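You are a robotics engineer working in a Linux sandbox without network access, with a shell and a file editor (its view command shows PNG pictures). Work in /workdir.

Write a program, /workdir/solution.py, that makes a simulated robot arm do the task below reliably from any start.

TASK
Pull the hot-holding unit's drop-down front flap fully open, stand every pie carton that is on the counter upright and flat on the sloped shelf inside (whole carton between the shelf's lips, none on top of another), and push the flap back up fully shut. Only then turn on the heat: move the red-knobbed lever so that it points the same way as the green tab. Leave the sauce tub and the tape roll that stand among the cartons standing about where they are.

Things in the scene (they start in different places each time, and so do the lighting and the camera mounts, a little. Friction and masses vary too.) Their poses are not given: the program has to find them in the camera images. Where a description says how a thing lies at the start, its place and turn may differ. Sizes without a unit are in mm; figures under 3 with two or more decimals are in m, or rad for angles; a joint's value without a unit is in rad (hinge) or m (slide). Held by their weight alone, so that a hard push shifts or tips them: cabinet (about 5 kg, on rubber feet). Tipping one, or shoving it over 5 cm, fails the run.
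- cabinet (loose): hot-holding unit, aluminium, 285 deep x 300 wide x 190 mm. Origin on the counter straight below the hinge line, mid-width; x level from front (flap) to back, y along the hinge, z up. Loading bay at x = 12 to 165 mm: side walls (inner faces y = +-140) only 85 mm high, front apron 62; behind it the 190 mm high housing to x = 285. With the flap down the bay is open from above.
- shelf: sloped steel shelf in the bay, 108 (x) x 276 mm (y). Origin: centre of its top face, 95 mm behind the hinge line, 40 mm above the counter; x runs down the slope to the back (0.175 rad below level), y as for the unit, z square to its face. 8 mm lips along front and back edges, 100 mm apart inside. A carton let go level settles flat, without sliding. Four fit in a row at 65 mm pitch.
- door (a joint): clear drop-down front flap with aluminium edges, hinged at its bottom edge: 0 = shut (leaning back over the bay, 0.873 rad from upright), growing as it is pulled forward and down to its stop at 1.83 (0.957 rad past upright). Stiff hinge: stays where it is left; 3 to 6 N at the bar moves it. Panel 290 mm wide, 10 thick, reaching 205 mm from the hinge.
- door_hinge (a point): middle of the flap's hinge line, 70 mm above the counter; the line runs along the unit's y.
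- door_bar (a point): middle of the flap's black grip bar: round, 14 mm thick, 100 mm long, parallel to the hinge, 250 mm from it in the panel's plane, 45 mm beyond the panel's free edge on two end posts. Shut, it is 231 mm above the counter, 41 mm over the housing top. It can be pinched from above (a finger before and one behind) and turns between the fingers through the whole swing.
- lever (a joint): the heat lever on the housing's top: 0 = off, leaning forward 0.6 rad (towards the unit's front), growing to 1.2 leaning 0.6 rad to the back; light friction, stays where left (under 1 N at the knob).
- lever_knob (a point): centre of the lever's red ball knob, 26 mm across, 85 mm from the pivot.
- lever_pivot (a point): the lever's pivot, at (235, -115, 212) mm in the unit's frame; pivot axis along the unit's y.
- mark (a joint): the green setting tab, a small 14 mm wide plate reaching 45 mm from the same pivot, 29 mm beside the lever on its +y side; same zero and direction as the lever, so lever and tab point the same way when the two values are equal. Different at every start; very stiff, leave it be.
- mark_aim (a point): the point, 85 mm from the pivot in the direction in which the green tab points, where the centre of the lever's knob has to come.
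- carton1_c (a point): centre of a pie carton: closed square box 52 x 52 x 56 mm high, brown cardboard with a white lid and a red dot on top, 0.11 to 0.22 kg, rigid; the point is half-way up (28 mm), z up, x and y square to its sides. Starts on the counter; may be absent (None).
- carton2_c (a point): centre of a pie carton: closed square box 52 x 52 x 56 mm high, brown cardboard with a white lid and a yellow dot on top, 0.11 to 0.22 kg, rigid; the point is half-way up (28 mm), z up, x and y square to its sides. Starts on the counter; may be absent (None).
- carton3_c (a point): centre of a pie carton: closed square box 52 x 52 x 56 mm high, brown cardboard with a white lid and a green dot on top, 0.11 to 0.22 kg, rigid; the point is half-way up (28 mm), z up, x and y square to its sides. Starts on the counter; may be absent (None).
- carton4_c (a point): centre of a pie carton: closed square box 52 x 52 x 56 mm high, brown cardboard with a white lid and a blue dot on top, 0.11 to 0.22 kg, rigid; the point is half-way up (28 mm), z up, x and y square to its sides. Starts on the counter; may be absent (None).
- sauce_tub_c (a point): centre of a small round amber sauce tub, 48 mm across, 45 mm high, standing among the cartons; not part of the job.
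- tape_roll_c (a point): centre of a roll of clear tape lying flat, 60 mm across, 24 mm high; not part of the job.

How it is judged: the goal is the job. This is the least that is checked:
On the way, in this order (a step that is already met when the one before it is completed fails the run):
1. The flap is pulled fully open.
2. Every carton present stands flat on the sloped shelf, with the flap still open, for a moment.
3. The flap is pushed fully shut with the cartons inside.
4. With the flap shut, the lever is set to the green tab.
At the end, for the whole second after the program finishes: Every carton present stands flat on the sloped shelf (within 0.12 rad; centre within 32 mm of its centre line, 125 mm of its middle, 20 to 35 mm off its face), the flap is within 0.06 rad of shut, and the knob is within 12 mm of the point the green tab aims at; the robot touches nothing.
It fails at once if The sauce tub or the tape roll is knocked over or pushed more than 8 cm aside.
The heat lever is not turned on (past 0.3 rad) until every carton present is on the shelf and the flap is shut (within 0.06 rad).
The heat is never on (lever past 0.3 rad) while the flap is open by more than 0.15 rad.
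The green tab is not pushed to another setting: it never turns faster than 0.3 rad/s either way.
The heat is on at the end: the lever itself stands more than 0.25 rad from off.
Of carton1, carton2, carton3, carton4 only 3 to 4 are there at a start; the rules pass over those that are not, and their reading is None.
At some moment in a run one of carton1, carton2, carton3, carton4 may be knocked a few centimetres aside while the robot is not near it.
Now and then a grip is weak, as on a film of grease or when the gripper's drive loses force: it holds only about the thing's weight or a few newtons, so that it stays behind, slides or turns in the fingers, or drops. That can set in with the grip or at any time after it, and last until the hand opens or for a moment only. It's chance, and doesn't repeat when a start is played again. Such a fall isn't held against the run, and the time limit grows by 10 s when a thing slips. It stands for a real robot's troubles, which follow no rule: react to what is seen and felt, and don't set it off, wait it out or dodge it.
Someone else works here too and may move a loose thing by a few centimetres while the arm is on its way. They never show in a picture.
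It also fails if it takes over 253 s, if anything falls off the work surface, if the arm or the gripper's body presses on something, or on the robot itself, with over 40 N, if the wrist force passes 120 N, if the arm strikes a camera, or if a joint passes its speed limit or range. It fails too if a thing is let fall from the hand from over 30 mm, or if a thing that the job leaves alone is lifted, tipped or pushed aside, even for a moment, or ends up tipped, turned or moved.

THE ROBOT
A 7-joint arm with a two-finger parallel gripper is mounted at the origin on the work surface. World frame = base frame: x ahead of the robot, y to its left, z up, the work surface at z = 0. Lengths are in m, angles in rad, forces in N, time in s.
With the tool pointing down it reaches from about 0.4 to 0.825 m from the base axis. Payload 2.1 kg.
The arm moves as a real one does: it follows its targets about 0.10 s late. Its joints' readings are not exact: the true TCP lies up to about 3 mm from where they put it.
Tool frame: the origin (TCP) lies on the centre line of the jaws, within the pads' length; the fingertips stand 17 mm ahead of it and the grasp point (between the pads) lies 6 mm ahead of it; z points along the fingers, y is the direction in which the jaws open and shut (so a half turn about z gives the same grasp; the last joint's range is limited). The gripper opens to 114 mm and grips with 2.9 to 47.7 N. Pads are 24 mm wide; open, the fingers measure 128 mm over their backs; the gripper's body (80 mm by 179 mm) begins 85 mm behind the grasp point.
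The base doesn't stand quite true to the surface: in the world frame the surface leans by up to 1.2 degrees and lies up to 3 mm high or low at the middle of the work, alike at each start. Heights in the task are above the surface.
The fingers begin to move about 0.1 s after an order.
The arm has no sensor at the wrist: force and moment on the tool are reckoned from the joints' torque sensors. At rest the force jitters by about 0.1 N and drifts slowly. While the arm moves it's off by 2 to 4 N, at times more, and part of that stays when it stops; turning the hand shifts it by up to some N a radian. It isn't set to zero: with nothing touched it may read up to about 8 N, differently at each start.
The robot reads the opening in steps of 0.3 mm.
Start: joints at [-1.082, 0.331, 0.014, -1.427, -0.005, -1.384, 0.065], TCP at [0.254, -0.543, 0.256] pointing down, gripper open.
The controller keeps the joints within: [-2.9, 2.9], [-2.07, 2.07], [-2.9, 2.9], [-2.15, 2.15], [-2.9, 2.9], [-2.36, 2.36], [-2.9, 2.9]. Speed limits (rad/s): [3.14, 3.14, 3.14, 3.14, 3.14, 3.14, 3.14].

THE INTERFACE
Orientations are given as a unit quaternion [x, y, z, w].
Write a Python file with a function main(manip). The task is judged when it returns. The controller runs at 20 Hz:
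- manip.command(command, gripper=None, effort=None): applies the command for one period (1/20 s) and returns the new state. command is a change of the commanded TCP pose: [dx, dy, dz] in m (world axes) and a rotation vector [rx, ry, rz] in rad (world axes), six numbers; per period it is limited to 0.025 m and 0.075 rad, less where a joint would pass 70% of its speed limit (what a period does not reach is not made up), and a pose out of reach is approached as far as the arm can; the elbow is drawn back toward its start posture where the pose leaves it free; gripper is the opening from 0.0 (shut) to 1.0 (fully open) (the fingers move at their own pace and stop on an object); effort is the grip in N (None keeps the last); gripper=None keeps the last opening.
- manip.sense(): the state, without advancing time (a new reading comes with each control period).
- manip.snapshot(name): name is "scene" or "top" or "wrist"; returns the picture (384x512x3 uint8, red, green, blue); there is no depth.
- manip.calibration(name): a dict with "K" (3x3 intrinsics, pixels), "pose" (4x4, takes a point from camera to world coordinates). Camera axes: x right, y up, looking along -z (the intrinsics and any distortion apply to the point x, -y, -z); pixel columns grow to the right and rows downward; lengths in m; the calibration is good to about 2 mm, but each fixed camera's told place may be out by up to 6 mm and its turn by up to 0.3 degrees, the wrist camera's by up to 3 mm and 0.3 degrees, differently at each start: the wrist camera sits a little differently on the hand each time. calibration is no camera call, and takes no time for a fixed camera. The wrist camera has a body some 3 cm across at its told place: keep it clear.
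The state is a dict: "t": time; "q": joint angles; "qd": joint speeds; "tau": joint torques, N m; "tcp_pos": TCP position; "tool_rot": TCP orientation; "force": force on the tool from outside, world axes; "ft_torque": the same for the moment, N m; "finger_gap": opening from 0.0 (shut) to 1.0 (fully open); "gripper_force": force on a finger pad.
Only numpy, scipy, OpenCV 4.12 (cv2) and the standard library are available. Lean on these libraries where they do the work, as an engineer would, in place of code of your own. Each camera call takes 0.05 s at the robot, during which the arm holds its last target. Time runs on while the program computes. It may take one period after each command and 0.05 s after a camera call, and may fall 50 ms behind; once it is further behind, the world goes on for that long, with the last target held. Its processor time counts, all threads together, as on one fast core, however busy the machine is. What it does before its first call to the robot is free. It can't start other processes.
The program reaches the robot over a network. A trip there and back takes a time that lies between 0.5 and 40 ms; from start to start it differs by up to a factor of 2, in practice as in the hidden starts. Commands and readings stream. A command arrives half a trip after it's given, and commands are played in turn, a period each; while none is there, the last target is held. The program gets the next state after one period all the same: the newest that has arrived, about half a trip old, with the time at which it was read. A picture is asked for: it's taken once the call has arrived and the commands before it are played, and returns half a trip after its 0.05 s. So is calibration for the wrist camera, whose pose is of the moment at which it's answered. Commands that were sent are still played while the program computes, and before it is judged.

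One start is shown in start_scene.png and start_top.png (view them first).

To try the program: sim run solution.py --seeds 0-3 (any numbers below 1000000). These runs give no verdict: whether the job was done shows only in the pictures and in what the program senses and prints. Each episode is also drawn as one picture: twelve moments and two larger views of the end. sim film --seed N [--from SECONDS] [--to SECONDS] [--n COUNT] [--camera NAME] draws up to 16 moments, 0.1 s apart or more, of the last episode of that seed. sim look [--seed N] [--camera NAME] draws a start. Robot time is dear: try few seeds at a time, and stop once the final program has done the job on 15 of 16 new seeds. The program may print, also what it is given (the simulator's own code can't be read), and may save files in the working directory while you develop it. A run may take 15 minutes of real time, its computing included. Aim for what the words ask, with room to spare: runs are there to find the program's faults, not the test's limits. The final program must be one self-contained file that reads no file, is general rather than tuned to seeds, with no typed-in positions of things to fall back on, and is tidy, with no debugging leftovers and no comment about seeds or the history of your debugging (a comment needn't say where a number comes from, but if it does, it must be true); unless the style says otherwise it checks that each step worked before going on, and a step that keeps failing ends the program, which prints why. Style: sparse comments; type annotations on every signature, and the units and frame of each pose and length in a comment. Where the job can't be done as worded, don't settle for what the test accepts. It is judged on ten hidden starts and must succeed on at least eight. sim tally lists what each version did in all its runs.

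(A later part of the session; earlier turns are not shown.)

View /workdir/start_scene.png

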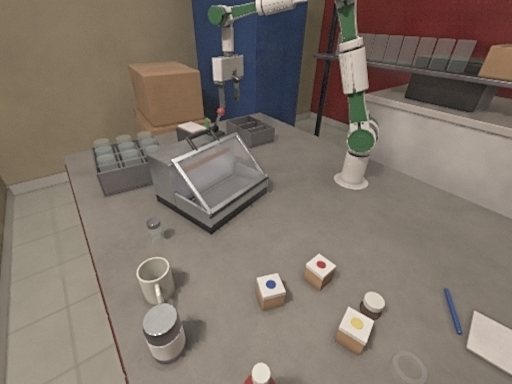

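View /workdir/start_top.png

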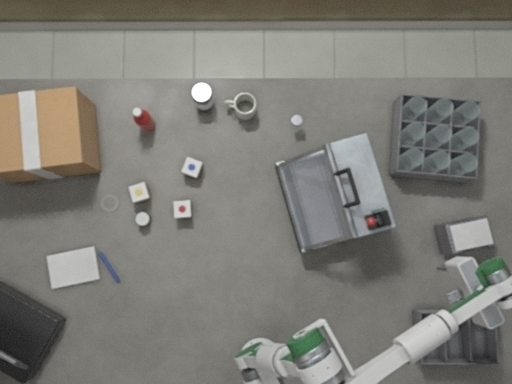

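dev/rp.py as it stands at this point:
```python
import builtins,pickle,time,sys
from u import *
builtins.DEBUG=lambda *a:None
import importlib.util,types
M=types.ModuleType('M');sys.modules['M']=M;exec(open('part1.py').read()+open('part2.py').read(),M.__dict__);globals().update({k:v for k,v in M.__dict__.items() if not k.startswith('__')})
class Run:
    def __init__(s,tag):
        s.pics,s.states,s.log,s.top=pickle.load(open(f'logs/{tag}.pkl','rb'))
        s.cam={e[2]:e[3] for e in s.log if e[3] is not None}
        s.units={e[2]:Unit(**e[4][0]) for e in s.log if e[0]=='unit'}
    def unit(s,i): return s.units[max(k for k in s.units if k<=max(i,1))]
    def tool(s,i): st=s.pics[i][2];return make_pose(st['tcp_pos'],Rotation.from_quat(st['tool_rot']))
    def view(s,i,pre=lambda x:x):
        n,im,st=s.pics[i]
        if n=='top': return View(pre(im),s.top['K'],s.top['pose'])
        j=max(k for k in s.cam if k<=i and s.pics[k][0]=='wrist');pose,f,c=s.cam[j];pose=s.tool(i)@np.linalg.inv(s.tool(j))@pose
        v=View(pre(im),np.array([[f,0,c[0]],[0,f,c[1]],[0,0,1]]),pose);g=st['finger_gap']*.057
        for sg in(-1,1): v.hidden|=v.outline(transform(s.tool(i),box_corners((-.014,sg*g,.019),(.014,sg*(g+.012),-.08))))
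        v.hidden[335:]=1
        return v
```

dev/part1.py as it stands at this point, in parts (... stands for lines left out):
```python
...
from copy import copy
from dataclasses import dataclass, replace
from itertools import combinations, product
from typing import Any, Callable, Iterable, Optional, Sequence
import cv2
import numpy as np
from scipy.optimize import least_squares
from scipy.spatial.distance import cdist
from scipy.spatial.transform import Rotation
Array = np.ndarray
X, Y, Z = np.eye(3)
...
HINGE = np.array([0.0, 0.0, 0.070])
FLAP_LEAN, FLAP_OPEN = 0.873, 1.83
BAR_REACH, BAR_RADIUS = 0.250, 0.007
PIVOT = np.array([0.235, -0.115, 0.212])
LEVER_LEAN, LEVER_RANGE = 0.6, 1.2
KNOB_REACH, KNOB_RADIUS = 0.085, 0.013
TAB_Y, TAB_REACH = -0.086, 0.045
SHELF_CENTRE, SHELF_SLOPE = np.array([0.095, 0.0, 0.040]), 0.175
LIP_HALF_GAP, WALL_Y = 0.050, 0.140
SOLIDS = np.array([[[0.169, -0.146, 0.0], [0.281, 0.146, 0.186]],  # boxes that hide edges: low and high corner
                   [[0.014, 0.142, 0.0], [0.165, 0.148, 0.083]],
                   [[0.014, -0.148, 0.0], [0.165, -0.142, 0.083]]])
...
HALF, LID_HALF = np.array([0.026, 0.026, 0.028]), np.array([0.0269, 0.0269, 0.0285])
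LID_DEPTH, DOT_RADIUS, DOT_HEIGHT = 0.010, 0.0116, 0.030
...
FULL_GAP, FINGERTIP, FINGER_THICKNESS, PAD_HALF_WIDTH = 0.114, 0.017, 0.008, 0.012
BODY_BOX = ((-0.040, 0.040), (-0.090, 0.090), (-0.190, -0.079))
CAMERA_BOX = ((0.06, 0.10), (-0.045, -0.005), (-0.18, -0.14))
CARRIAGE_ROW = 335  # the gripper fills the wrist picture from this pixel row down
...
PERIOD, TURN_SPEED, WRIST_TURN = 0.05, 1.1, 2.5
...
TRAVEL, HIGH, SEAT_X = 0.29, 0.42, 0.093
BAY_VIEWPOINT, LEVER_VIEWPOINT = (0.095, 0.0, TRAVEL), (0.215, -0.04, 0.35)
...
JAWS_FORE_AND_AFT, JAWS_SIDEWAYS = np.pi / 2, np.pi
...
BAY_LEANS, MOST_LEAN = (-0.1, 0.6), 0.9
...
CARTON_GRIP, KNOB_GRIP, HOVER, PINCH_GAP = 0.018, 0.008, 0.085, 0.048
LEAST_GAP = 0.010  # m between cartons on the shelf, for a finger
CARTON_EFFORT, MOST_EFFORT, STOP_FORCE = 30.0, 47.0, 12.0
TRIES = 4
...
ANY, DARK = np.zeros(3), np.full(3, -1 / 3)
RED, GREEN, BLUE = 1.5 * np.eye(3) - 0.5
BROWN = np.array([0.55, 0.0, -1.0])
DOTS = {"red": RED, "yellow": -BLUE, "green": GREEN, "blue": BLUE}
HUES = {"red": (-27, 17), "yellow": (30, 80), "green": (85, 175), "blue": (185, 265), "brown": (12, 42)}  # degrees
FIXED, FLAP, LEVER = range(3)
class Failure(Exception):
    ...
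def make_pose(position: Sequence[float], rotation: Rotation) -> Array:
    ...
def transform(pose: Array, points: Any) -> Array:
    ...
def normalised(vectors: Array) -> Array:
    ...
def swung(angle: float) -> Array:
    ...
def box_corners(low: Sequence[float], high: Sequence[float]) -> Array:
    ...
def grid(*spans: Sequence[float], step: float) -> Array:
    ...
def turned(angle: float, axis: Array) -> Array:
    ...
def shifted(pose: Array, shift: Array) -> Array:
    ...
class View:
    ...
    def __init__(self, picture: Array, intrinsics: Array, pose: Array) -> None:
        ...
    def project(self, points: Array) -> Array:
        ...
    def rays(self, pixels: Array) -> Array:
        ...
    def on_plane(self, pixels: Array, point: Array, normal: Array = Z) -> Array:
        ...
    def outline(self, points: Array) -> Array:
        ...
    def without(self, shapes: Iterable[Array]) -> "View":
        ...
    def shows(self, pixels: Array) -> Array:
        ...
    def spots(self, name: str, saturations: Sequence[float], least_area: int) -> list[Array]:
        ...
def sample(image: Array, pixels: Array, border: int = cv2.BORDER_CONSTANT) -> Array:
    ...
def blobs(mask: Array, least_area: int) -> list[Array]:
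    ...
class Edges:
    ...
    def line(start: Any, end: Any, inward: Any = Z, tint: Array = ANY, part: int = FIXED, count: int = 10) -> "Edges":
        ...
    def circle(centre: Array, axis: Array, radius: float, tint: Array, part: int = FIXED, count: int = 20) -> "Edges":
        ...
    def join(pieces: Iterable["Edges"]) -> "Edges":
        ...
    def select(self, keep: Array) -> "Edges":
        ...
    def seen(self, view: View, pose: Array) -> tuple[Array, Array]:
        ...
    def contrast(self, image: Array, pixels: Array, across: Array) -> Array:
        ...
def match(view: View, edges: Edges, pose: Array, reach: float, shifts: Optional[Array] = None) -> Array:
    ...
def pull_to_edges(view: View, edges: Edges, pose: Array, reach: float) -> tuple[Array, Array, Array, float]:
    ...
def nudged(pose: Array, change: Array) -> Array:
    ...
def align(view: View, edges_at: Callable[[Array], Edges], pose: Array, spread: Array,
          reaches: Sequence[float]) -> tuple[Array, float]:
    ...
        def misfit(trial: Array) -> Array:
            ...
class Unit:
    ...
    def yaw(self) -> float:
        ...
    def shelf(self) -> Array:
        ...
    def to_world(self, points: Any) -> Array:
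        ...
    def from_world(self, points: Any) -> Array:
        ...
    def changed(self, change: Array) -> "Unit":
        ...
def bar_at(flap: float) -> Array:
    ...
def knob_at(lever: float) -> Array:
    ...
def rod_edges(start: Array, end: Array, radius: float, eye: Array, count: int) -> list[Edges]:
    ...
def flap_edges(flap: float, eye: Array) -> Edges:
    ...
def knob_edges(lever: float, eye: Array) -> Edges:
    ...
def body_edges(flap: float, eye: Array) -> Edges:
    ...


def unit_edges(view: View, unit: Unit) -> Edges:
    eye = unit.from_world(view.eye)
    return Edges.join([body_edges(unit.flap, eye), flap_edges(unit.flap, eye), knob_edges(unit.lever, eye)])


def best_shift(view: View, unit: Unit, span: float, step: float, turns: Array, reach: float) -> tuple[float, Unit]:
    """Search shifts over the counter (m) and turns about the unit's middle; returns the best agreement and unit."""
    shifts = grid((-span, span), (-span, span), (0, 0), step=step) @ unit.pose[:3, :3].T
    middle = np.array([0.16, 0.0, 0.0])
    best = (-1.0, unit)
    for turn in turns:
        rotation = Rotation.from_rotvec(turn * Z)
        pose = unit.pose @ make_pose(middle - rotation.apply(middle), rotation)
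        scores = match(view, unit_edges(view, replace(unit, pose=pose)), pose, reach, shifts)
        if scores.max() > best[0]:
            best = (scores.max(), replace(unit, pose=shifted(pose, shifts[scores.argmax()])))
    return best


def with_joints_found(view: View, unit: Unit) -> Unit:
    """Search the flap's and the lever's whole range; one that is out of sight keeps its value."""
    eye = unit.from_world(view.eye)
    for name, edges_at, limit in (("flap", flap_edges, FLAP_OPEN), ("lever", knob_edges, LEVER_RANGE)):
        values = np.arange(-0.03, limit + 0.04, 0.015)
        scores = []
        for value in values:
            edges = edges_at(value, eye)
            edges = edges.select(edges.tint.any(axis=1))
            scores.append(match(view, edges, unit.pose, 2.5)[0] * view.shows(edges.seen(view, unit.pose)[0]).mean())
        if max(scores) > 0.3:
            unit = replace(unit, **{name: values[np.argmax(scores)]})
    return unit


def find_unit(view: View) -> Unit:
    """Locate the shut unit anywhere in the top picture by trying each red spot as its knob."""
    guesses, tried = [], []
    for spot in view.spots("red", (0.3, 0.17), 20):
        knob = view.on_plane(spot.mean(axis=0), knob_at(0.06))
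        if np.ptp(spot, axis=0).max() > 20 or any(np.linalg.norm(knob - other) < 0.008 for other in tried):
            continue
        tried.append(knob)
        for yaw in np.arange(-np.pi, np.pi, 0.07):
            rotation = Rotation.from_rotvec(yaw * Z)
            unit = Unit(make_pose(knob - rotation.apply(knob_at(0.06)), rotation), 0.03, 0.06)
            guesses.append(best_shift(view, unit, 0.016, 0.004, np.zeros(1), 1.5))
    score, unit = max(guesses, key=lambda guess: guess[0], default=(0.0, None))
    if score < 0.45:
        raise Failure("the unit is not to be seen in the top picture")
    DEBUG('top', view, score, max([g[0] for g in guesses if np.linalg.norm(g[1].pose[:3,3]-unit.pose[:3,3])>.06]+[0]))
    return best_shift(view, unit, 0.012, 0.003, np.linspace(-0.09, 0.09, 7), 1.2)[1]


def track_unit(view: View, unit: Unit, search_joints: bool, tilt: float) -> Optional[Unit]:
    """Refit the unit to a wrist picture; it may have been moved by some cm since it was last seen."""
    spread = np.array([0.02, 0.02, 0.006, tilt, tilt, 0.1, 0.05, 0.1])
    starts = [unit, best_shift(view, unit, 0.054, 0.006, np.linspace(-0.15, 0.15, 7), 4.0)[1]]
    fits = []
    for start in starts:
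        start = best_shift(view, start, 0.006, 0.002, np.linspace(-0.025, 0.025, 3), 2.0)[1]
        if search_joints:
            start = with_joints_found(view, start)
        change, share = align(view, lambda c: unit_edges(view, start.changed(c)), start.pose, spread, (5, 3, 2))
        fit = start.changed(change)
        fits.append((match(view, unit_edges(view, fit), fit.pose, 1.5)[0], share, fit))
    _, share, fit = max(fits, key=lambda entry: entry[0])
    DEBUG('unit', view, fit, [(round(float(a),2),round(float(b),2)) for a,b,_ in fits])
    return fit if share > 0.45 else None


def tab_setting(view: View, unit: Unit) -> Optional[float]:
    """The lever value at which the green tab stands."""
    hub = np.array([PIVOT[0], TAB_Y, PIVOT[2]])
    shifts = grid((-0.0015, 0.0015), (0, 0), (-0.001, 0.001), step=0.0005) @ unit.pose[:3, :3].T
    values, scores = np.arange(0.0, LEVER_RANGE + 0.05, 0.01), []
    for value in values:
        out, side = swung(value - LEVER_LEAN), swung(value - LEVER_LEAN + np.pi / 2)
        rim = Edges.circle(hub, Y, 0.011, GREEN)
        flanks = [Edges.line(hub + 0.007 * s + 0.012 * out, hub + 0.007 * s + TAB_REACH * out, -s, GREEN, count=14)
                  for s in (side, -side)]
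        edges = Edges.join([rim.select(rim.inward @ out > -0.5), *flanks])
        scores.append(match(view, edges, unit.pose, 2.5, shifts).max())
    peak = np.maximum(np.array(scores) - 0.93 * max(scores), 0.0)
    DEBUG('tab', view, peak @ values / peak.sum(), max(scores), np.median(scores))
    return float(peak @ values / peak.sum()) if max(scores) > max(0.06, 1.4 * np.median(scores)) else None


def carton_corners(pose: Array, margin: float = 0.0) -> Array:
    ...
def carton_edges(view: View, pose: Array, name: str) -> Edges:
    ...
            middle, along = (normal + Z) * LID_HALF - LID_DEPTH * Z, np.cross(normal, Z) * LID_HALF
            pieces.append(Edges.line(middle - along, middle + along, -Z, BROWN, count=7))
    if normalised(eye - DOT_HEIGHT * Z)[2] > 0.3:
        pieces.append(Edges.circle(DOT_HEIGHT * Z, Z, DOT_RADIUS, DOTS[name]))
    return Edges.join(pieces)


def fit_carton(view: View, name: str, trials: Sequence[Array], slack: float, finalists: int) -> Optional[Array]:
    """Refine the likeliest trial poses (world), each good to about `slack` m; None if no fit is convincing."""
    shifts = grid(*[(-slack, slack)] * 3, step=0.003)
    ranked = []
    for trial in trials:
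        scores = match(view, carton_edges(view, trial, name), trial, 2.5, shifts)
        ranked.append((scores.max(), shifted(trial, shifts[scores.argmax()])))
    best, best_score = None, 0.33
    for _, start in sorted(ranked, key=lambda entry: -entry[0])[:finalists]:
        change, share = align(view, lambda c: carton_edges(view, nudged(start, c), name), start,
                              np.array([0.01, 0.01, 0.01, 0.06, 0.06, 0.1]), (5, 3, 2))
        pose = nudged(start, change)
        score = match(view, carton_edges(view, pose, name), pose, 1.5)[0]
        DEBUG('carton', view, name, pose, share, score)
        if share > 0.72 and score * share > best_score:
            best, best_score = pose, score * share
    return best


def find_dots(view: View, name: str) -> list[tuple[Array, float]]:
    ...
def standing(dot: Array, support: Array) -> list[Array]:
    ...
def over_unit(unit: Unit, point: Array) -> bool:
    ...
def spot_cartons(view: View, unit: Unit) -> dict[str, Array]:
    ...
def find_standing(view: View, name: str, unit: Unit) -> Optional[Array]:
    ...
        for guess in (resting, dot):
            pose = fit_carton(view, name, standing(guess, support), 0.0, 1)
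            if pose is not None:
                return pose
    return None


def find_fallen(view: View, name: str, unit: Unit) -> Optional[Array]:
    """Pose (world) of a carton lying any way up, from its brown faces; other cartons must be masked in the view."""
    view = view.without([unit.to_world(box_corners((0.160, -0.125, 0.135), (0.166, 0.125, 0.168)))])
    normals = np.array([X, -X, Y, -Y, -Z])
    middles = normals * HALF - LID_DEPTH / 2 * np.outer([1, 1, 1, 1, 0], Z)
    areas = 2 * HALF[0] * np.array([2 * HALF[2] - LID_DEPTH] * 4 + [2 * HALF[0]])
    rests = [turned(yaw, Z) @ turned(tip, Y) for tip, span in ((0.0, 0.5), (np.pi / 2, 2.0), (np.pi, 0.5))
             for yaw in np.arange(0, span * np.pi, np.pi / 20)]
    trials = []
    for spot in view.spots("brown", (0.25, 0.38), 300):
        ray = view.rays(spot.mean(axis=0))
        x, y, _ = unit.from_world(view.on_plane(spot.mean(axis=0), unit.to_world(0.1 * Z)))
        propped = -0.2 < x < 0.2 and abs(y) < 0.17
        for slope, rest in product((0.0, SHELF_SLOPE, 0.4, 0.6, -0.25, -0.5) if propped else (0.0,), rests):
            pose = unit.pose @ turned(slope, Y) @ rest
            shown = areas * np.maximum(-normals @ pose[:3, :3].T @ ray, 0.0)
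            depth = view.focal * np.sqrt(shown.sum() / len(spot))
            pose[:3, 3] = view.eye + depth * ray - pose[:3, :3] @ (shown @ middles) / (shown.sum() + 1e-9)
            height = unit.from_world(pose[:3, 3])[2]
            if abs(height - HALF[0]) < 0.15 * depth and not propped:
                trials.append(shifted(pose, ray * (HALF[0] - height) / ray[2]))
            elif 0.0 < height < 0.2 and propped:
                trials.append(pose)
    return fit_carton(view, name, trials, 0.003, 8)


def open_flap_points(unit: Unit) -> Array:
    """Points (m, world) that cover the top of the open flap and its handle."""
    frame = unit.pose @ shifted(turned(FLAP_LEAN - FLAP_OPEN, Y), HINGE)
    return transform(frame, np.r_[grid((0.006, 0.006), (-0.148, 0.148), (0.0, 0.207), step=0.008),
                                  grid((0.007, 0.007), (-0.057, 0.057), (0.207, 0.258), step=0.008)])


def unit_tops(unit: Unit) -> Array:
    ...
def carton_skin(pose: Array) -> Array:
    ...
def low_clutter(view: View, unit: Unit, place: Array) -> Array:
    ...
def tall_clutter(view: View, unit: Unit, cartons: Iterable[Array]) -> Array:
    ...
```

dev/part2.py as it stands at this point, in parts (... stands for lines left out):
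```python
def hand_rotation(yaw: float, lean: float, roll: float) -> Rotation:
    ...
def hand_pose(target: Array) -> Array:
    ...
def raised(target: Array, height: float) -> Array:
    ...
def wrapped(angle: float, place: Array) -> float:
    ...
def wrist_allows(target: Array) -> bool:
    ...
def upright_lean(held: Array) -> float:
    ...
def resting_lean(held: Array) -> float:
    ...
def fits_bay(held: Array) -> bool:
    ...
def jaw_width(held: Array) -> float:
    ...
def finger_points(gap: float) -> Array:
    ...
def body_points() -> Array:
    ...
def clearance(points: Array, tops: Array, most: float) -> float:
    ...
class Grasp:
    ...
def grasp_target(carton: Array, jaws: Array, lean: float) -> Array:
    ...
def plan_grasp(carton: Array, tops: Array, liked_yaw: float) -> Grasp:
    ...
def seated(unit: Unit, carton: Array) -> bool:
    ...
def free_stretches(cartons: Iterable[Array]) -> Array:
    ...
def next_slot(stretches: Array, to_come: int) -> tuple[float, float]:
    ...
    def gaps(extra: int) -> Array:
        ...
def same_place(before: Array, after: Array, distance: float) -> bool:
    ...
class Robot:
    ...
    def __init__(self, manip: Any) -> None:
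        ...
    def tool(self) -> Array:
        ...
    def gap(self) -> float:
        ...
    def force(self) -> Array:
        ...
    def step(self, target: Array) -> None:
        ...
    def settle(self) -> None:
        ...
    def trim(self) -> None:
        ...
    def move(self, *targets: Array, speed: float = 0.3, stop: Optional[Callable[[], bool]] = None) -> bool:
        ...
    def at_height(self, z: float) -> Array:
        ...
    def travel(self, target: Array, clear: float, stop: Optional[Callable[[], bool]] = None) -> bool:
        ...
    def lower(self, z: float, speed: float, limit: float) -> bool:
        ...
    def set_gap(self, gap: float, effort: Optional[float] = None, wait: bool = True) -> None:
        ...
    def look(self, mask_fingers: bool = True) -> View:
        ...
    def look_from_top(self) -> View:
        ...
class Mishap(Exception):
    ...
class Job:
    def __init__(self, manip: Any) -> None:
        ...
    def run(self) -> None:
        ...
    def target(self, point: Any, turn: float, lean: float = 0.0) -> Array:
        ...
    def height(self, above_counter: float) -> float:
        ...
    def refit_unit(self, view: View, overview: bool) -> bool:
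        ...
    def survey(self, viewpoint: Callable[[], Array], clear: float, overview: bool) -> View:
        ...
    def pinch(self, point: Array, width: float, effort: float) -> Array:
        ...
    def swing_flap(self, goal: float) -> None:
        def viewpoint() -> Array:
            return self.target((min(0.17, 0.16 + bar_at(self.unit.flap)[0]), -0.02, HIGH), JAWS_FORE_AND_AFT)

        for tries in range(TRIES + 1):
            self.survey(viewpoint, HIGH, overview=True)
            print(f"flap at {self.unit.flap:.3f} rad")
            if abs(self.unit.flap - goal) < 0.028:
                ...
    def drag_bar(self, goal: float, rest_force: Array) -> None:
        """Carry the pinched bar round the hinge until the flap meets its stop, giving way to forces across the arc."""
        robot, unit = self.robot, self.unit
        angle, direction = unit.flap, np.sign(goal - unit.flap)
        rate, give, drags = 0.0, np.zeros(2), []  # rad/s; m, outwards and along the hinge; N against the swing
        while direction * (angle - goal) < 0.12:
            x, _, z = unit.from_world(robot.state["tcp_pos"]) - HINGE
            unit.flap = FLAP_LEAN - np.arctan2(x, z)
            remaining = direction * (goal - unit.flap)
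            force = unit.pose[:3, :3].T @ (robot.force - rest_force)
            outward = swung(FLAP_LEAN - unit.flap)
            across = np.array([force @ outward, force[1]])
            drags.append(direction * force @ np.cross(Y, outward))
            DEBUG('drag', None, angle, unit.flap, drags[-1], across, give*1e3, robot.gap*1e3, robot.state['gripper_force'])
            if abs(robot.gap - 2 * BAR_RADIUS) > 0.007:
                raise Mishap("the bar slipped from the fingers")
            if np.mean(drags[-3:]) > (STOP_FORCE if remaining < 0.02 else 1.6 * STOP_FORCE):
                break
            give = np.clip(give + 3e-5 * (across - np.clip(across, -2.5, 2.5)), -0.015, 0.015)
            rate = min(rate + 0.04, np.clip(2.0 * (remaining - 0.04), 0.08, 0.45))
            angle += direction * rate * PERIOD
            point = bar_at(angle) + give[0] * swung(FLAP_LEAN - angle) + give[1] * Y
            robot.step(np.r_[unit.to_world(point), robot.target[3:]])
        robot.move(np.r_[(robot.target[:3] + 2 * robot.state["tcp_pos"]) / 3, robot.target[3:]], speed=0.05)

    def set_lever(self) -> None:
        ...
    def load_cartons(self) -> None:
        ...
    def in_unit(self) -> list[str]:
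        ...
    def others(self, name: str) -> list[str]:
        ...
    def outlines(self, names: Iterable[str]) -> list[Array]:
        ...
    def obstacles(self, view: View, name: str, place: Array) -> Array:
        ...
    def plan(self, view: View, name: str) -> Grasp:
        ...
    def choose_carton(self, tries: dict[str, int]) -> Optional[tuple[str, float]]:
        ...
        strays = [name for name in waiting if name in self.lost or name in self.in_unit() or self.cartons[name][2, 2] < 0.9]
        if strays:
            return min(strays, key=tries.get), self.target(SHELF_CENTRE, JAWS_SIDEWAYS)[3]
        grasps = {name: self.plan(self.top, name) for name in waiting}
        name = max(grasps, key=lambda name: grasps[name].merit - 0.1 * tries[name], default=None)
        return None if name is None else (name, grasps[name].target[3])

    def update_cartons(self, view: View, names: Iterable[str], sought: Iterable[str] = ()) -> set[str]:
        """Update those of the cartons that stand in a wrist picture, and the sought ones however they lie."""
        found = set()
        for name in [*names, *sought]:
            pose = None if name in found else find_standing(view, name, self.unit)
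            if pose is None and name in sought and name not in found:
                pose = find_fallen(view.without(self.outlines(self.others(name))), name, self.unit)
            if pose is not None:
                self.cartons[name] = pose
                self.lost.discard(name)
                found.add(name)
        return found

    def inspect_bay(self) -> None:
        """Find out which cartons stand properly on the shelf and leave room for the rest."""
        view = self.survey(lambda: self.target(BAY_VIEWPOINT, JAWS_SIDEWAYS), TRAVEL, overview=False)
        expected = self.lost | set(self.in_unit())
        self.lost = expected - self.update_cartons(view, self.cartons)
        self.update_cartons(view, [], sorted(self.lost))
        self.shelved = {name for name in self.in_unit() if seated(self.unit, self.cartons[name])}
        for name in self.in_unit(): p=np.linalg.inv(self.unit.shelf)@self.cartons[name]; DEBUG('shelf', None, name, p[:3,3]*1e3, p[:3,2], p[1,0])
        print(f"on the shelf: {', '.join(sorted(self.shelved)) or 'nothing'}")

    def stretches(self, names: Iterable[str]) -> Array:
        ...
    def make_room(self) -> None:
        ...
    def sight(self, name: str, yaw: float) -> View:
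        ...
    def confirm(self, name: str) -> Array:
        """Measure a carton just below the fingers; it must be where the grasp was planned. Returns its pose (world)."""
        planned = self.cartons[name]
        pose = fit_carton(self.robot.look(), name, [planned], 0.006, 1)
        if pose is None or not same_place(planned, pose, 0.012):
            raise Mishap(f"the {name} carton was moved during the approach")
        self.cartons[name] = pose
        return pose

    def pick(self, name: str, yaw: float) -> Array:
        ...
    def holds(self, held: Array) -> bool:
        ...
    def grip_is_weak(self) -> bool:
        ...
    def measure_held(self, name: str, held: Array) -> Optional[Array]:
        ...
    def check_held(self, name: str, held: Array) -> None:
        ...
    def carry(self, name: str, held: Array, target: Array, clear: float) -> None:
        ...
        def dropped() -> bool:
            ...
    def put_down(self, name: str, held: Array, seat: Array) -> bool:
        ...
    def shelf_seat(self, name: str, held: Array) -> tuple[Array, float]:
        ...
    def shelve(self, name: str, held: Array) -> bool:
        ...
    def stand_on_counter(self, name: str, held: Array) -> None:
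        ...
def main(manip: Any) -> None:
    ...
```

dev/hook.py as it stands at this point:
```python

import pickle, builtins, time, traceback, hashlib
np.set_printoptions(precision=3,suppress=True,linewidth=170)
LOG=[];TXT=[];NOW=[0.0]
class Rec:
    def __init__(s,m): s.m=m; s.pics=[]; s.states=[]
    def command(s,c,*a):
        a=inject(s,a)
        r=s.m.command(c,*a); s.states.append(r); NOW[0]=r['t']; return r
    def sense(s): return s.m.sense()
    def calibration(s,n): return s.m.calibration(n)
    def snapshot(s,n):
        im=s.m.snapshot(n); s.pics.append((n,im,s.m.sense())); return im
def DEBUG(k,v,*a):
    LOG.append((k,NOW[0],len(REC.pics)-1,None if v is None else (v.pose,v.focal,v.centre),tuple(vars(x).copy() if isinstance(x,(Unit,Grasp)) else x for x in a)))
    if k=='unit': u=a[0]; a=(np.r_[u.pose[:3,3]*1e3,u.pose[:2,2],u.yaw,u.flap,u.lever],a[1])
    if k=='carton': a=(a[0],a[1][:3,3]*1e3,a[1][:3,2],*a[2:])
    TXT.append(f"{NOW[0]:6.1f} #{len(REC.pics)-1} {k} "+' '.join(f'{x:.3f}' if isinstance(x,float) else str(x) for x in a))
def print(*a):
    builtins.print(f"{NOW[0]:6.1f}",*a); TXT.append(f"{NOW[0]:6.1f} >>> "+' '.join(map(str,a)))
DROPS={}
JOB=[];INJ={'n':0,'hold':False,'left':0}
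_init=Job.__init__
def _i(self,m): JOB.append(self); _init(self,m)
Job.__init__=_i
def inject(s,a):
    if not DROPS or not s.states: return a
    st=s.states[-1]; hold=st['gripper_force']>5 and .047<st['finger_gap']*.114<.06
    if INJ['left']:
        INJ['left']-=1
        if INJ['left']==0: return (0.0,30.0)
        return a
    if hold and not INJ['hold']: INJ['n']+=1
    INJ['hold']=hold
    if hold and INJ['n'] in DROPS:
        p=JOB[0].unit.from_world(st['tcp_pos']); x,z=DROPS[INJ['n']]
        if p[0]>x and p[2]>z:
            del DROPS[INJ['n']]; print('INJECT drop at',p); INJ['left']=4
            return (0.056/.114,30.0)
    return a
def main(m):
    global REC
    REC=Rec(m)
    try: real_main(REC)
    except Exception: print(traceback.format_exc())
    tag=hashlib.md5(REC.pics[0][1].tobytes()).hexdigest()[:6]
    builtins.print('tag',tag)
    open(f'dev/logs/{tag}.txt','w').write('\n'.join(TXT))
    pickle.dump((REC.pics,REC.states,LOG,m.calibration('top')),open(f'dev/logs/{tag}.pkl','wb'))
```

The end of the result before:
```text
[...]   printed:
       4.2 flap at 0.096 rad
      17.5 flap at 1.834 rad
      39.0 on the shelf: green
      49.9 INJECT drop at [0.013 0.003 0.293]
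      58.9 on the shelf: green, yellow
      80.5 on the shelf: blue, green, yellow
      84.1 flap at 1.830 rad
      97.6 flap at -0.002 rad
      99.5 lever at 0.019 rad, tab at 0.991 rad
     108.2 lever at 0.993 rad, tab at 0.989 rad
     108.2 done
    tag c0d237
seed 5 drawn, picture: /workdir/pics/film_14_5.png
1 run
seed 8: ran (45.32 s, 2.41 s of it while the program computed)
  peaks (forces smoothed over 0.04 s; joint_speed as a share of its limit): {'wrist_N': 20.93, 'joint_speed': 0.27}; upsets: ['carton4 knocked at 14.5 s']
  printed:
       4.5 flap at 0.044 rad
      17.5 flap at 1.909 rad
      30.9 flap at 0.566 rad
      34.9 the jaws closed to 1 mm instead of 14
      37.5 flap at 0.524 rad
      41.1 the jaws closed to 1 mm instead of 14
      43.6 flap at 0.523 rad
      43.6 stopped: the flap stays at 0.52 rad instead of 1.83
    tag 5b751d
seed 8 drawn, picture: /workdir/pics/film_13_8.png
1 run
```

```bash
cd /workdir/dev; grep -v spot logs/5b751d.txt | awk '!/drag/ || NR%12==0' | cut -c1-150; grep -A14 INJECT logs/a7a924.txt | cut -c1-150;  grep -A32 INJECT logs/973513.txt | cut -c1-150; cat > uv.py <<'E'
from rp import *
ims=[]
for a in sys.argv[1:]:
    t,i=a.split(':');i=int(i);R=Run(t);v=R.view(i);im=R.pics[i][1].copy()
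    if i in R.units:
        u=R.units[i]
        for q in unit_edges(v,u).seen(v,u.pose)[0]: cv2.circle(im,tuple(np.clip(np.round(q),-1e4,1e4).astype(int)),1,(0,255,255),-1)
    cv2.putText(im,a,(5,20),0,.6,(255,255,0),2);ims.append(im)
while len(ims)%3: ims.append(ims[0]*0)
save('a.png',np.vstack([np.hstack(ims[r:r+3]) for r in range(0,len(ims),3)]))
E
python3 uv.py 5b751d:1 5b751d:2 5b751d:3 973513:18 973513:20 973513:21
```

```text
   0.0 #0 top 0.745 0.320
   4.0 #0 trim [ 1.965  1.525 -2.194] [-0.    -0.     0.002]
   4.5 #1 unit [ 481.832 -136.825   -7.666   -0.009    0.016   -1.128    0.044    0.059] [(0.59, 0.74), (0.59, 0.74)]
   4.5 >>> flap at 0.044 rad
   8.8 #1 drag 0.100 0.063 6.503 [-5.93  -0.091] [0. 0.] 12.635 24.984
   9.4 #1 drag 0.356 0.316 5.777 [-7.207 -0.003] [-1.663  0.   ] 12.635 24.983
  10.0 #1 drag 0.626 0.580 7.633 [-2.016  3.008] [-2.184  0.357] 12.635 24.951
  10.6 #1 drag 0.896 0.843 5.961 [4.824 7.126] [-2.171  1.315] 12.635 25.015
  11.2 #1 drag 1.166 1.109 3.750 [1.43 5.06] [-1.882  2.591] 12.635 25.037
  11.8 #1 drag 1.436 1.386 3.309 [2.924 4.297] [-1.802  3.362] 12.635 25.063
  12.4 #1 drag 1.691 1.655 2.260 [2.355 4.741] [-1.71   4.222] 12.635 25.068
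  13.0 #1 drag 1.779 1.766 1.212 [-0.465  6.404] [-1.71   5.335] 12.635 25.064
  13.6 #1 drag 1.827 1.822 2.494 [4.993 4.627] [-1.592  6.25 ] 12.635 25.057
  17.5 #2 unit [ 488.181 -137.925   -3.912   -0.009    0.014   -1.141    1.909    0.093] [(0.64, 0.89), (0.59, 0.81)]
  17.5 >>> flap at 1.909 rad
  22.4 #2 drag 1.867 1.876 9.015 [-13.725   5.959] [-3.719  0.83 ] 12.635 24.983
  23.0 #2 drag 1.819 1.838 7.564 [-9.932  2.321] [-7.243  1.585] 12.635 24.985
  23.6 #2 drag 1.771 1.787 9.170 [-12.238   0.787] [-10.008   1.768] 12.635 25.000
  24.2 #2 drag 1.723 1.734 8.421 [-11.756  -2.989] [-13.437   1.768] 12.635 25.000
  28.7 #3 unit [ 490.326 -131.289    5.472   -0.01     0.015   -1.137    0.909    0.076] [(0.5, 0.69), (0.5, 0.69)]
  30.9 #4 unit [ 490.165 -130.941    4.876   -0.01     0.013   -1.142    0.566    0.063] [(0.69, 0.74), (0.69, 0.74)]
  30.9 >>> flap at 0.566 rad
  34.9 >>> the jaws closed to 1 mm instead of 14
  37.5 #5 unit [ 491.066 -130.505    5.173   -0.01     0.013   -1.144    0.524    0.065] [(0.68, 0.76), (0.67, 0.8)]
  37.5 >>> flap at 0.524 rad
  41.1 >>> the jaws closed to 1 mm instead of 14
  43.6 #6 unit [ 490.497 -130.464    5.292   -0.011    0.011   -1.142    0.523    0.06 ] [(0.68, 0.77), (0.68, 0.77)]
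  43.6 >>> flap at 0.523 rad
  43.6 >>> stopped: the flap stays at 0.52 rad instead of 1.83
  28.5 >>> INJECT drop at [-0.169  0.064  0.297]
  30.9 #8 carton green [ 462.532 -195.873  166.748] [-0.014  0.025  1.   ] 0.181 0.134
  30.9 #8 carton green [ 457.894 -179.173  148.713] [ 0.139 -0.53   0.836] 0.436 0.198
  30.9 #8 carton green [ 457.6   -179.314  148.525] [ 0.142 -0.527  0.838] 0.449 0.208
  30.9 #8 carton green [ 457.765 -179.22   148.446] [ 0.141 -0.522  0.842] 0.410 0.203
  30.9 #8 held False 0.056 0.000
  30.9 #9 unit [522.621 -88.042   3.319  -0.      0.02   -1.34    1.83    0.149] [(0.9, 1.0), (0.9, 1.0)]
  30.9 #9 slot -0.083 0.031
  34.8 #9 seat False [ 0.13  -0.02  -7.069]
  38.3 #10 unit [522.129 -88.108   3.103  -0.      0.02   -1.337   1.824   0.149] [(0.8, 1.0), (0.8, 1.0)]
  38.3 #10 carton green [ 591.736 -196.856   54.468] [-0.212  0.959  0.19 ] 0.948 0.512
  38.3 #10 carton green [ 590.431 -195.698   62.574] [-0.231  0.957  0.178] 0.961 0.512
  38.3 #10 carton green [ 597.25  -206.555   45.851] [-0.205  0.978 -0.046] 0.768 0.418
  38.3 #10 carton green [ 594.649 -197.452   57.181] [-0.38   0.925  0.032] 0.741 0.492
  38.3 #10 carton green [ 597.146 -231.022   27.352] [-0.541 -0.804  0.245] 0.741 0.372
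  48.6 >>> INJECT drop at [-0.088  0.115  0.297]
  50.7 #16 carton blue [ 526.002 -182.583  164.469] [-0.064 -0.044  0.997] 0.260 0.151
  50.7 #16 carton blue [ 520.959 -186.988  173.378] [-0.118  0.448  0.886] 0.294 0.113
  50.7 #16 carton blue [ 525.758 -185.55   166.296] [-0.164  0.27   0.949] 0.233 0.197
  50.7 #16 carton blue [ 522.421 -177.94   145.69 ] [-0.243  0.38   0.893] 0.450 0.180
  50.7 #16 held False 0.056 0.000
  50.7 #17 unit [480.898 -96.994   3.477  -0.      0.018  -1.105   1.835   0.15 ] [(0.81, 1.0), (0.81, 1.0)]
  50.7 #17 carton red [ 452.439 -223.631   74.268] [ 0.077 -0.134  0.988] 0.962 0.727
  50.7 #17 slot 0.000 0.031
  54.6 #17 seat False [ 0.084 -0.002 -7.008]
  57.5 #18 unit [480.968 -96.779   3.028  -0.      0.018  -1.105   1.839   0.15 ] [(0.83, 1.0), (0.83, 1.0)]
  57.5 #18 carton red [ 452.708 -223.03    75.471] [ 0.078 -0.166  0.983] 0.932 0.723
  57.5 #18 carton blue [ 614.917 -140.411   46.96 ] [-0.157  0.306 -0.939] 0.964 0.579
  57.5 #18 carton blue [ 614.795 -140.205   46.902] [-0.143  0.3   -0.943] 0.964 0.582
  57.5 #18 carton blue [ 619.76  -141.559   36.663] [-0.231  0.43  -0.873] 0.893 0.511
  57.5 #18 carton blue [ 615.123 -138.021   44.545] [-0.124  0.16  -0.979] 1.000 0.611
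  57.5 #18 carton blue [ 617.596 -141.594   39.874] [-0.221  0.418 -0.881] 0.911 0.502
  57.5 #18 carton blue [ 615.561 -138.015   43.5  ] [-0.128  0.163 -0.978] 1.000 0.611
  57.5 #18 carton blue [ 617.229 -142.618   44.103] [ 0.114 -0.437 -0.892] 0.852 0.437
  57.5 #18 carton blue [ 601.871 -137.642   88.928] [-0.195  0.959 -0.205] 0.786 0.425
  57.5 #18 shelf red [  0.93  -82.468  30.824] [ 0.025 -0.013  1.   ] -0.002
  57.5 #18 shelf blue [  2.922 101.456   0.186] [-0.046 -0.034 -0.998] -0.970
  57.5 >>> on the shelf: red
  57.5 #19 spot red 0.550
  57.5 #19 spot yellow 0.896
  57.5 #19 spot green 0.550
  57.5 #19 spot blue 0.550
  59.8 #20 carton blue [ 609.6   -143.634   58.124] [ 0.19  -0.43  -0.883] 1.000 0.544
  59.8 #20 carton blue [ 610.16  -143.58    58.011] [ 0.208 -0.426 -0.881] 1.000 0.542
  59.8 #20 carton blue [ 611.511 -145.674   29.835] [-0.269  0.424 -0.865] 0.909 0.478
  59.8 #20 carton blue [ 606.025 -143.709   67.757] [ 0.226 -0.956 -0.189] 0.977 0.507
  59.8 #20 carton blue [ 610.278 -144.628   27.418] [-0.199  0.281 -0.939] 1.000 0.547
  59.8 #20 carton blue [ 604.638 -137.984   66.455] [-0.043  0.075 -0.996] 0.976 0.545
```

View /workdir/dev/a.png

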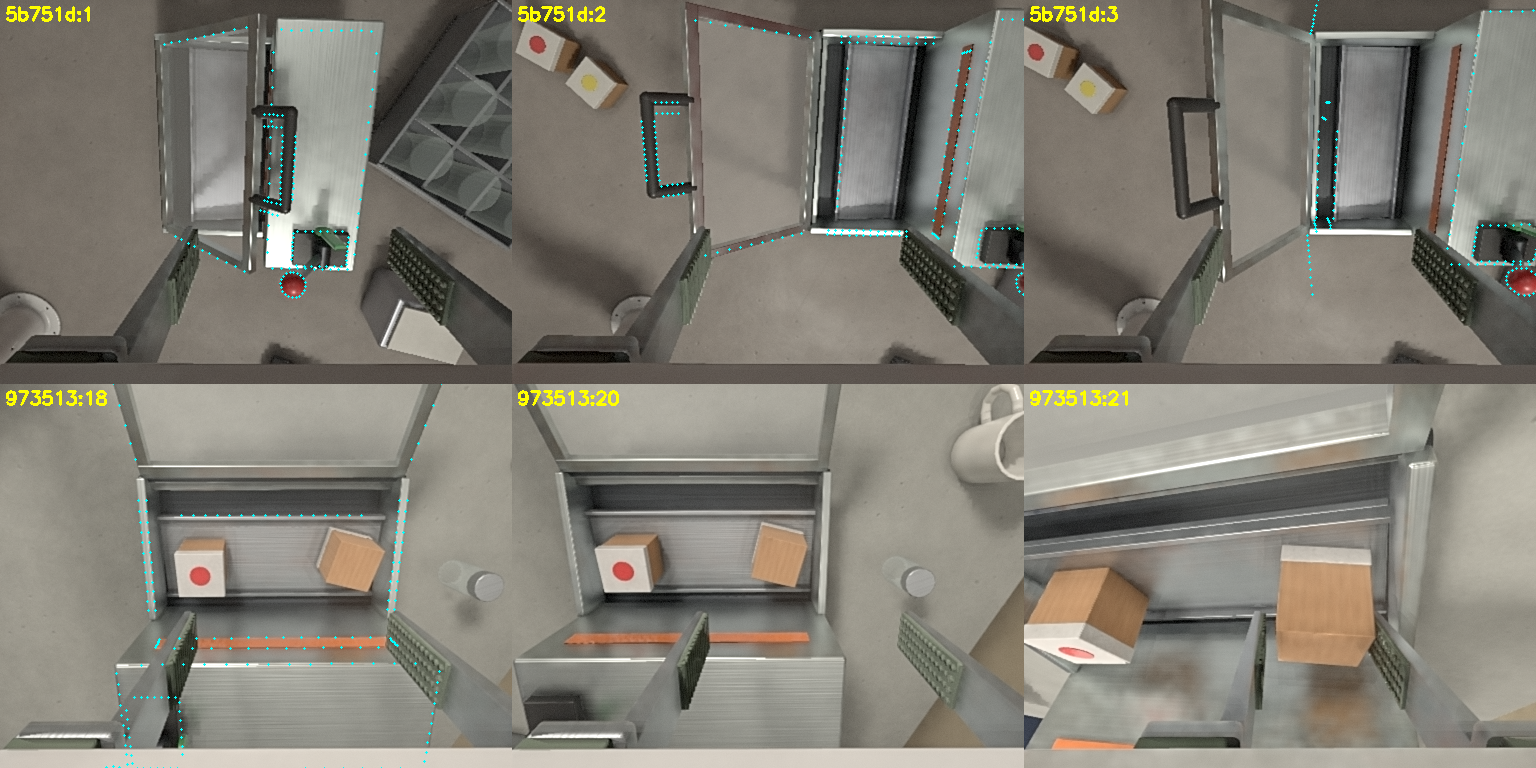

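```bash
cd /workdir/dev; python3 - <<'E'
s=open('part1.py').read()
s=s.replace('''def best_shift(view: View, unit: Unit, span: float, step: float, turns: Array, reach: float) -> tuple[float, Unit]:
    """Search shifts over the counter (m) and turns about the unit's middle; returns the best agreement and unit."""
    shifts = grid((-span, span), (-span, span), (0, 0), step=step) @ unit.pose[:3, :3].T
''','''def best_shift(view: View, unit: Unit, span: float, step: float, turns: Array, reach: float) -> tuple[float, Unit]:
    """Search shifts over the counter (m) and turns about the unit's middle; returns the best agreement and unit."""
    shifts = grid((-span, span), (-span, span), (0, 0), step=step) @ unit.pose[:3, :3].T
''')
a=s.index('def with_joints_found');b=s.index('def find_unit')
s=s[:a]+'''def with_joints_found(view: View, unit: Unit) -> Unit:
    """Search the flap's and the lever's whole range; one that is out of sight keeps its value."""
    eye, shifts = unit.from_world(view.eye), grid(*[(-0.003, 0.003)] * 3, step=0.003)
    for name, edges_at, limit in (("flap", flap_edges, FLAP_OPEN), ("lever", knob_edges, LEVER_RANGE)):
        values = np.linspace(0.0, limit, int(limit / 0.025))
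        scores = []
        for value in values:
            edges = edges_at(value, eye)
            edges = edges.select(edges.tint.any(axis=1))
            shown = view.shows(edges.seen(view, unit.pose)[0]).mean()
            scores.append(shown * match(view, edges, unit.pose, 2.5, shifts).max())
        DEBUG('joint', None, name, values[np.argmax(scores)], max(scores), max(np.array(scores)[abs(values-values[np.argmax(scores)])>.2]))
        if max(scores) > 0.4:
            unit = replace(unit, **{name: values[np.argmax(scores)]})
    return unit


'''+s[b:]
a=s.index('def track_unit');b=s.index('def tab_setting')
s=s[:a]+'''def track_unit(view: View, unit: Unit, overview: bool, tilt: float) -> Optional[Unit]:
    """Refit the unit to a wrist picture; it may have been moved by some cm since it was last seen.

    `tilt` is the doubt in its tilt. In an overview its height and its joints are searched for as well.
    """
    spread = np.array([0.02, 0.02, 0.006, tilt, tilt, 0.1, 0.05, 0.1])

    def refined(start: Unit) -> tuple[float, float, Unit]:
        change, share = align(view, lambda c: unit_edges(view, start.changed(c)), start.pose, spread, (5, 3, 2))
        fit = start.changed(change)
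        return match(view, unit_edges(view, fit), fit.pose, 1.5)[0], share, fit

    fits = []
    for start in (unit, best_shift(view, unit, 0.054, 0.006, np.linspace(-0.15, 0.15, 7), 4.0)[1]):
        for rise in (-0.012, -0.006, 0.0, 0.006, 0.012) if overview else (0.0,):
            lifted = replace(start, pose=shifted(start.pose, rise * Z))
            fits.append(best_shift(view, lifted, 0.008, 0.002, np.linspace(-0.025, 0.025, 3), 2.0))
    fits = [refined(start) for _, start in sorted(fits, key=lambda fit: -fit[0])[:4]]
    _, share, fit = max(fits, key=lambda fit: fit[0])
    if overview:
        _, share, fit = refined(with_joints_found(view, fit))
    DEBUG('unit', view, fit, [(round(float(a),2),round(float(b),2)) for a,b,_ in fits]+[round(float(share),2)])
    if not overview:
        fit = replace(fit, flap=unit.flap, lever=unit.lever)
    return fit if share > 0.75 and -0.04 < fit.flap < FLAP_OPEN + 0.04 else None


'''+s[b:]
s=s.replace('''def fit_carton(view: View, name: str, trials: Sequence[Array], slack: float, finalists: int) -> Optional[Array]:''','''def fit_carton(view: View, name: str, trials: Sequence[Array], slack: float, finalists: int,
               plausibility: Callable[[Array], float] = lambda pose: 1.0) -> Optional[Array]:''')
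s=s.replace("ranked.append((scores.max(), shifted","ranked.append((scores.max() * plausibility(trial), shifted")
s=s.replace("score = match(view, carton_edges(view, pose, name), pose, 1.5)[0]\n","score = match(view, carton_edges(view, pose, name), pose, 1.5)[0] * plausibility(pose)\n")
a=s.index('def find_fallen');b=s.index('def open_flap_points')
s=s[:a]+'''def height_over(support: Array, carton: Array) -> float:
    """Height (m) of a carton's lowest corner over the xy plane of `support`; both poses in the world."""
    return carton_corners(np.linalg.inv(support) @ carton)[:, 2].min()


def find_fallen(view: View, name: str, unit: Unit) -> Optional[Array]:
    """Pose (world) of a carton lying any way up, from its brown faces; other cartons must be masked in the view."""
    view = view.without([unit.to_world(box_corners((0.160, -0.125, 0.135), (0.166, 0.125, 0.168)))])  # the heater
    flap = unit.pose @ shifted(turned(FLAP_LEAN - FLAP_OPEN + np.pi / 2, Y), HINGE + 0.006 * Z)
    normals = np.array([X, -X, Y, -Y, -Z])
    middles = normals * HALF - LID_DEPTH / 2 * np.outer([1, 1, 1, 1, 0], Z)
    areas = 2 * HALF[0] * np.array([2 * HALF[2] - LID_DEPTH] * 4 + [2 * HALF[0]])
    rests = [turned(yaw, Z) @ turned(tip, Y) for tip, span in ((0.0, 0.5), (np.pi / 2, 2.0), (np.pi, 0.5))
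             for yaw in np.arange(0, span * np.pi, np.pi / 20)]

    def support_of(pose: Array) -> Array:
        x, y, z = unit.from_world(pose[:3, 3])
        return unit.pose if abs(y) > 0.16 or not -0.2 < x < 0.2 or (x < 0 and z < 0.06) else flap if x < 0.02 else unit.shelf

    def plausibility(pose: Array) -> float:
        support = support_of(pose)
        height, flat = height_over(support, pose), np.abs(support[:3, 2] @ pose[:3, :3]).max() > np.cos(0.12)
        return 0.0 if height < -0.01 else 1.0 if flat and height < 0.01 else 0.88

    trials = []
    for spot in view.spots("brown", (0.25, 0.38), 300):
        ray = view.rays(spot.mean(axis=0))
        x, y, _ = unit.from_world(view.on_plane(spot.mean(axis=0), unit.to_world(0.1 * Z)))
        propped = -0.2 < x < 0.2 and abs(y) < 0.17
        for slope, rest in product((0.0, SHELF_SLOPE, 0.4, 0.61, -0.25, -0.5) if propped else (0.0,), rests):
            pose = unit.pose @ turned(slope, Y) @ rest
            shown = areas * np.maximum(-normals @ pose[:3, :3].T @ ray, 0.0)
            depth = view.focal * np.sqrt(shown.sum() / len(spot))
            pose[:3, 3] = view.eye + depth * ray - pose[:3, :3] @ (shown @ middles) / (shown.sum() + 1e-9)
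            support = support_of(pose)
            fall = -height_over(support, pose) / (ray @ support[:3, 2])
            if abs(fall) < 0.15 * depth:
                trials.append(shifted(pose, fall * ray))
            if propped and 0.01 < fall < 0.09:
                trials.append(pose)
    return fit_carton(view, name, trials, 0.003, 8, plausibility)


'''+s[b:]
open('part1.py','w').write(s)
s=open('part2.py').read()
s=s.replace("angle, direction = unit.flap, np.sign(goal - unit.flap)","angle, direction = unit.flap, 1.0 if goal > 0 else -1.0")
s=s.replace("if abs(self.unit.flap - goal) < 0.028:","if abs(np.clip(self.unit.flap, 0.0, FLAP_OPEN) - goal) < 0.025:")
s=s.replace('''        planned = self.cartons[name]
        pose = fit_carton(self.robot.look(), name, [planned], 0.006, 1)
        if pose is None or not same_place(planned, pose, 0.012):
            raise Mishap(f"the {name} carton was moved during the approach")
        self.cartons[name] = pose
        return pose
''','''        planned, view = self.cartons[name], self.robot.look()
        if not self.update_cartons(view, [], [name]) or not same_place(planned, self.cartons[name], 0.012):
            raise Mishap(f"the {name} carton is not where the grasp was planned")
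        return self.cartons[name]
''')
a=s.index('    def update_cartons');b=s.index('    def inspect_bay')
s=s[:a]+'''    def update_cartons(self, view: View, names: Iterable[str], sought: Sequence[str] = ()) -> set[str]:
        """Update those of the cartons that stand in a wrist picture, and the sought ones however they lie."""
        found = set()
        for name in [*(name for name in names if name not in sought), *sought]:
            pose = find_standing(view, name, self.unit)
            if pose is None and name in sought:
                alone = view.without(self.outlines(self.others(name)))
                if name not in self.lost:
                    pose = fit_carton(alone, name, [self.cartons[name]], 0.006, 1)
                if pose is None:
                    pose = find_fallen(alone, name, self.unit)
            if pose is not None:
                self.cartons[name] = pose
                self.lost.discard(name)
                found.add(name)
        return found

'''+s[b:]
s=s.replace('''        expected = self.lost | set(self.in_unit())
        self.lost = expected - self.update_cartons(view, self.cartons)
        self.update_cartons(view, [], sorted(self.lost))
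''','''        unseen = (self.lost | set(self.in_unit())) - self.update_cartons(view, self.cartons)
        self.lost = unseen - self.update_cartons(view, [], sorted(unseen))
''')
open('part2.py','w').write(s)
s=open('hook.py').read().replace("if not DROPS or not s.states","if not s.states");open('hook.py','w').write(s)
E
cat > t7.py <<'E'
from rp import *
import glob,os
def dbg(k,v,*a):
    if k=='joint' and a[0]=='flap': print('      ',a[0],np.round(a[1:],2),end='')
    if k=='unit': print(a[1],end='')
builtins.DEBUG=dbg
for t in sys.argv[1:]:
    R=Run(t);u=find_unit(R.view(0));tilt=.012
    for i in [i for i in R.units if R.pics[i][2]['tcp_pos'][2]>.34]:
        u=replace(u,flap=R.units[i].flap if t!='5b751d' else [0,.03,1.83,1.7,1.7,1.7,1.7][i]) if i>1 else u
        t0=time.time();r=track_unit(R.view(i),u,True,tilt);tilt=.004;u=r or u
        print('',t,i,r and np.round(np.r_[r.pose[:3,3]*1e3,r.pose[:2,2]*1e3,r.yaw*1e3,r.flap*1e3,r.lever*1e3]),round(time.time()-t0,1))
E
OMP_NUM_THREADS=1 python3 t7.py 5b751d 973513 0b89ad 7f46b0; cat > t8.py <<'E'
from rp import *
for t,ii,n in (('973513',(18,20,21),'blue'),('a7a924',(10,12,13,14),'green')):
    R=Run(t)
    for i in ii:
        u=R.unit(i);v=R.view(i);t0=time.time()
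        o=find_standing(v,'red',u)
        if t=='973513': o=o if o is not None else prev;prev=o;v=v.without([carton_corners(o,.003)])
        p=find_fallen(v,n,u)
        if p is not None: p=np.linalg.inv(u.shelf)@p;print(t,i,p[:3,3]*1e3,p[:3,2],time.time()-t0)
        else: print(t,i,None)
E
OMP_NUM_THREADS=1 python3 t8.py
```

```text
       flap [0.08 0.82 0.33][(0.75, 0.95), (0.75, 0.96), (0.75, 0.95), (0.75, 0.96), 0.95] 5b751d 1 [  491.  -132.     3.    -1.    25. -1150.    46.    84.] 0.5
       flap [1.78 0.95 0.68][(0.8, 0.99), (0.8, 0.99), (0.81, 0.99), (0.81, 0.99), 0.99] 5b751d 2 [  492.  -132.     6.    -1.    26. -1148.  1774.    88.] 0.5
       flap [1.47 0.93 0.66][(0.55, 0.73), (0.55, 0.73), (0.55, 0.73), (0.55, 0.73), 0.98] 5b751d 3 [  491.  -131.     5.    -2.    26. -1147.  1458.    90.] 0.7
       flap [0.64 0.69 0.65][(0.67, 0.83), (0.67, 0.83), (0.67, 0.83), (0.67, 0.83), 0.85] 5b751d 4 [  490.  -132.     4.    -1.    22. -1146.   648.    78.] 0.7
       flap [0.53 0.62 0.56][(0.67, 0.8), (0.67, 0.8), (0.67, 0.8), (0.67, 0.8), 0.76] 5b751d 5 [  491.  -132.     4.    -3.    21. -1146.   531.    78.] 0.5
       flap [0.53 0.62 0.57][(0.67, 0.82), (0.67, 0.82), (0.67, 0.82), (0.67, 0.82), 0.76] 5b751d 6 [  490.  -132.     4.    -4.    19. -1143.   531.    70.] 0.6
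       flap [0.   0.8  0.31][(0.65, 0.95), (0.65, 0.95), (0.65, 0.95), (0.65, 0.94), 0.96] 973513 1 [  477.   -95.     4.    -1.    19. -1103.    12.   126.] 0.5
       flap [1.8  0.96 0.51][(0.8, 0.96), (0.8, 0.96), (0.8, 0.96), (0.8, 0.96), 0.96] 973513 2 [  479.   -94.     3.    -2.    21. -1104.  1830.   152.] 0.5
       flap [0.05 0.74 0.27][(0.65, 0.92), (0.65, 0.93), (0.65, 0.94), (0.65, 0.93), 0.93] 0b89ad 1 [  523.  -114.     5.    -3.    14. -1146.    61.    78.] 0.5
       flap [1.8  0.9  0.62][(0.8, 0.98), (0.8, 0.98), (0.8, 0.98), (0.8, 0.98), 0.98] 0b89ad 2 [  525.  -114.     5.    -6.    20. -1148.  1831.   115.] 0.5
       flap [1.83 0.9  0.58][(0.8, 0.95), (0.8, 0.95), (0.8, 0.95), (0.8, 0.95), 0.95] 0b89ad 39 [  524.  -113.     4.    -6.    21. -1149.  1831.   120.] 0.4
       flap [0.03 0.82 0.34][(0.67, 0.93), (0.67, 0.93), (0.67, 0.92), (0.67, 0.92), 0.92] 0b89ad 40 [  522.  -115.     2.    -6.    24. -1143.    -2.    87.] 0.4
       flap [0.   0.7  0.18][(0.6, 0.89), (0.6, 0.89), (0.57, 0.83), (0.57, 0.83), 0.89] 0b89ad 41 [  521.  -113.     4.    -4.    21. -1144.    -6.   100.] 0.4
       flap [0.   0.71 0.18][(0.52, 0.73), (0.52, 0.73), (0.53, 0.72), (0.53, 0.72), 0.89] 0b89ad 42 [  521.  -113.     5.    -3.    20. -1144.    -6.   646.] 0.3
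       flap [0.03 0.86 0.31][(0.73, 0.93), (0.73, 0.93), (0.73, 0.93), (0.73, 0.94), 0.93] 7f46b0 1 [  515.  -124.     1.     3.    17. -1321.    40.   107.] 0.3
       flap [1.8  0.95 0.6 ][(0.79, 0.99), (0.79, 0.99), (0.79, 0.98), (0.79, 0.98), 0.99] 7f46b0 2 [  517.  -123.     2.     2.    17. -1321.  1837.   127.] 0.4
       flap [1.8  0.95 0.58][(0.79, 0.98), (0.79, 0.98), (0.79, 0.98), (0.79, 0.98), 0.98] 7f46b0 46 [  517.  -123.     2.     2.    19. -1320.  1836.   128.] 0.4
       flap [0.03 0.92 0.33][(0.72, 0.92), (0.72, 0.92), (0.72, 0.92), (0.72, 0.92), 0.92] 7f46b0 47 [  515.  -124.     1.     2.    18. -1322.     3.   109.] 0.4
       flap [0.   0.92 0.3 ][(0.71, 0.96), (0.71, 0.96), (0.7, 0.91), (0.7, 0.91), 0.96] 7f46b0 48 [  513.  -123.     2.     3.    17. -1322.    -0.   116.] 0.4
       flap [0.   0.91 0.27][(0.7, 0.95), (0.7, 0.95), (0.67, 0.9), (0.67, 0.9), 0.95] 7f46b0 49 [  513.  -123.     2.     3.    18. -1324.     0.   116.] 0.4
       flap [0.   0.9  0.26][(0.63, 0.8), (0.63, 0.8), (0.63, 0.81), (0.63, 0.81), 0.94] 7f46b0 50 [  513.  -124.     1.     5.    20. -1326.     3.   488.] 0.4
973513 18 [-6.3065 92.7474 32.3055] [-0.034  -0.0004 -0.9994] 0.8721528053283691
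973513 20 [-5.2293 93.2298 30.3804] [-0.0435 -0.0275 -0.9987] 0.7631065845489502
973513 21 [ 1.1143 96.8958 30.5332] [-0.0905  0.0144 -0.9958] 0.5681378841400146
a7a924 10 [20.0006 39.2917 35.5176] [-0.9947 -0.0385 -0.0952] 0.43695759773254395
a7a924 12 [20.5525 39.1743 30.9542] [-0.9997  0.0199  0.015 ] 0.4440484046936035
a7a924 13 [17.8618 39.9134 23.6454] [-0.9981  0.0529  0.0302] 0.5752823352813721
a7a924 14 [17.2379 39.8489 25.5046] [-0.998   0.0579  0.0241] 0.5901696681976318
```

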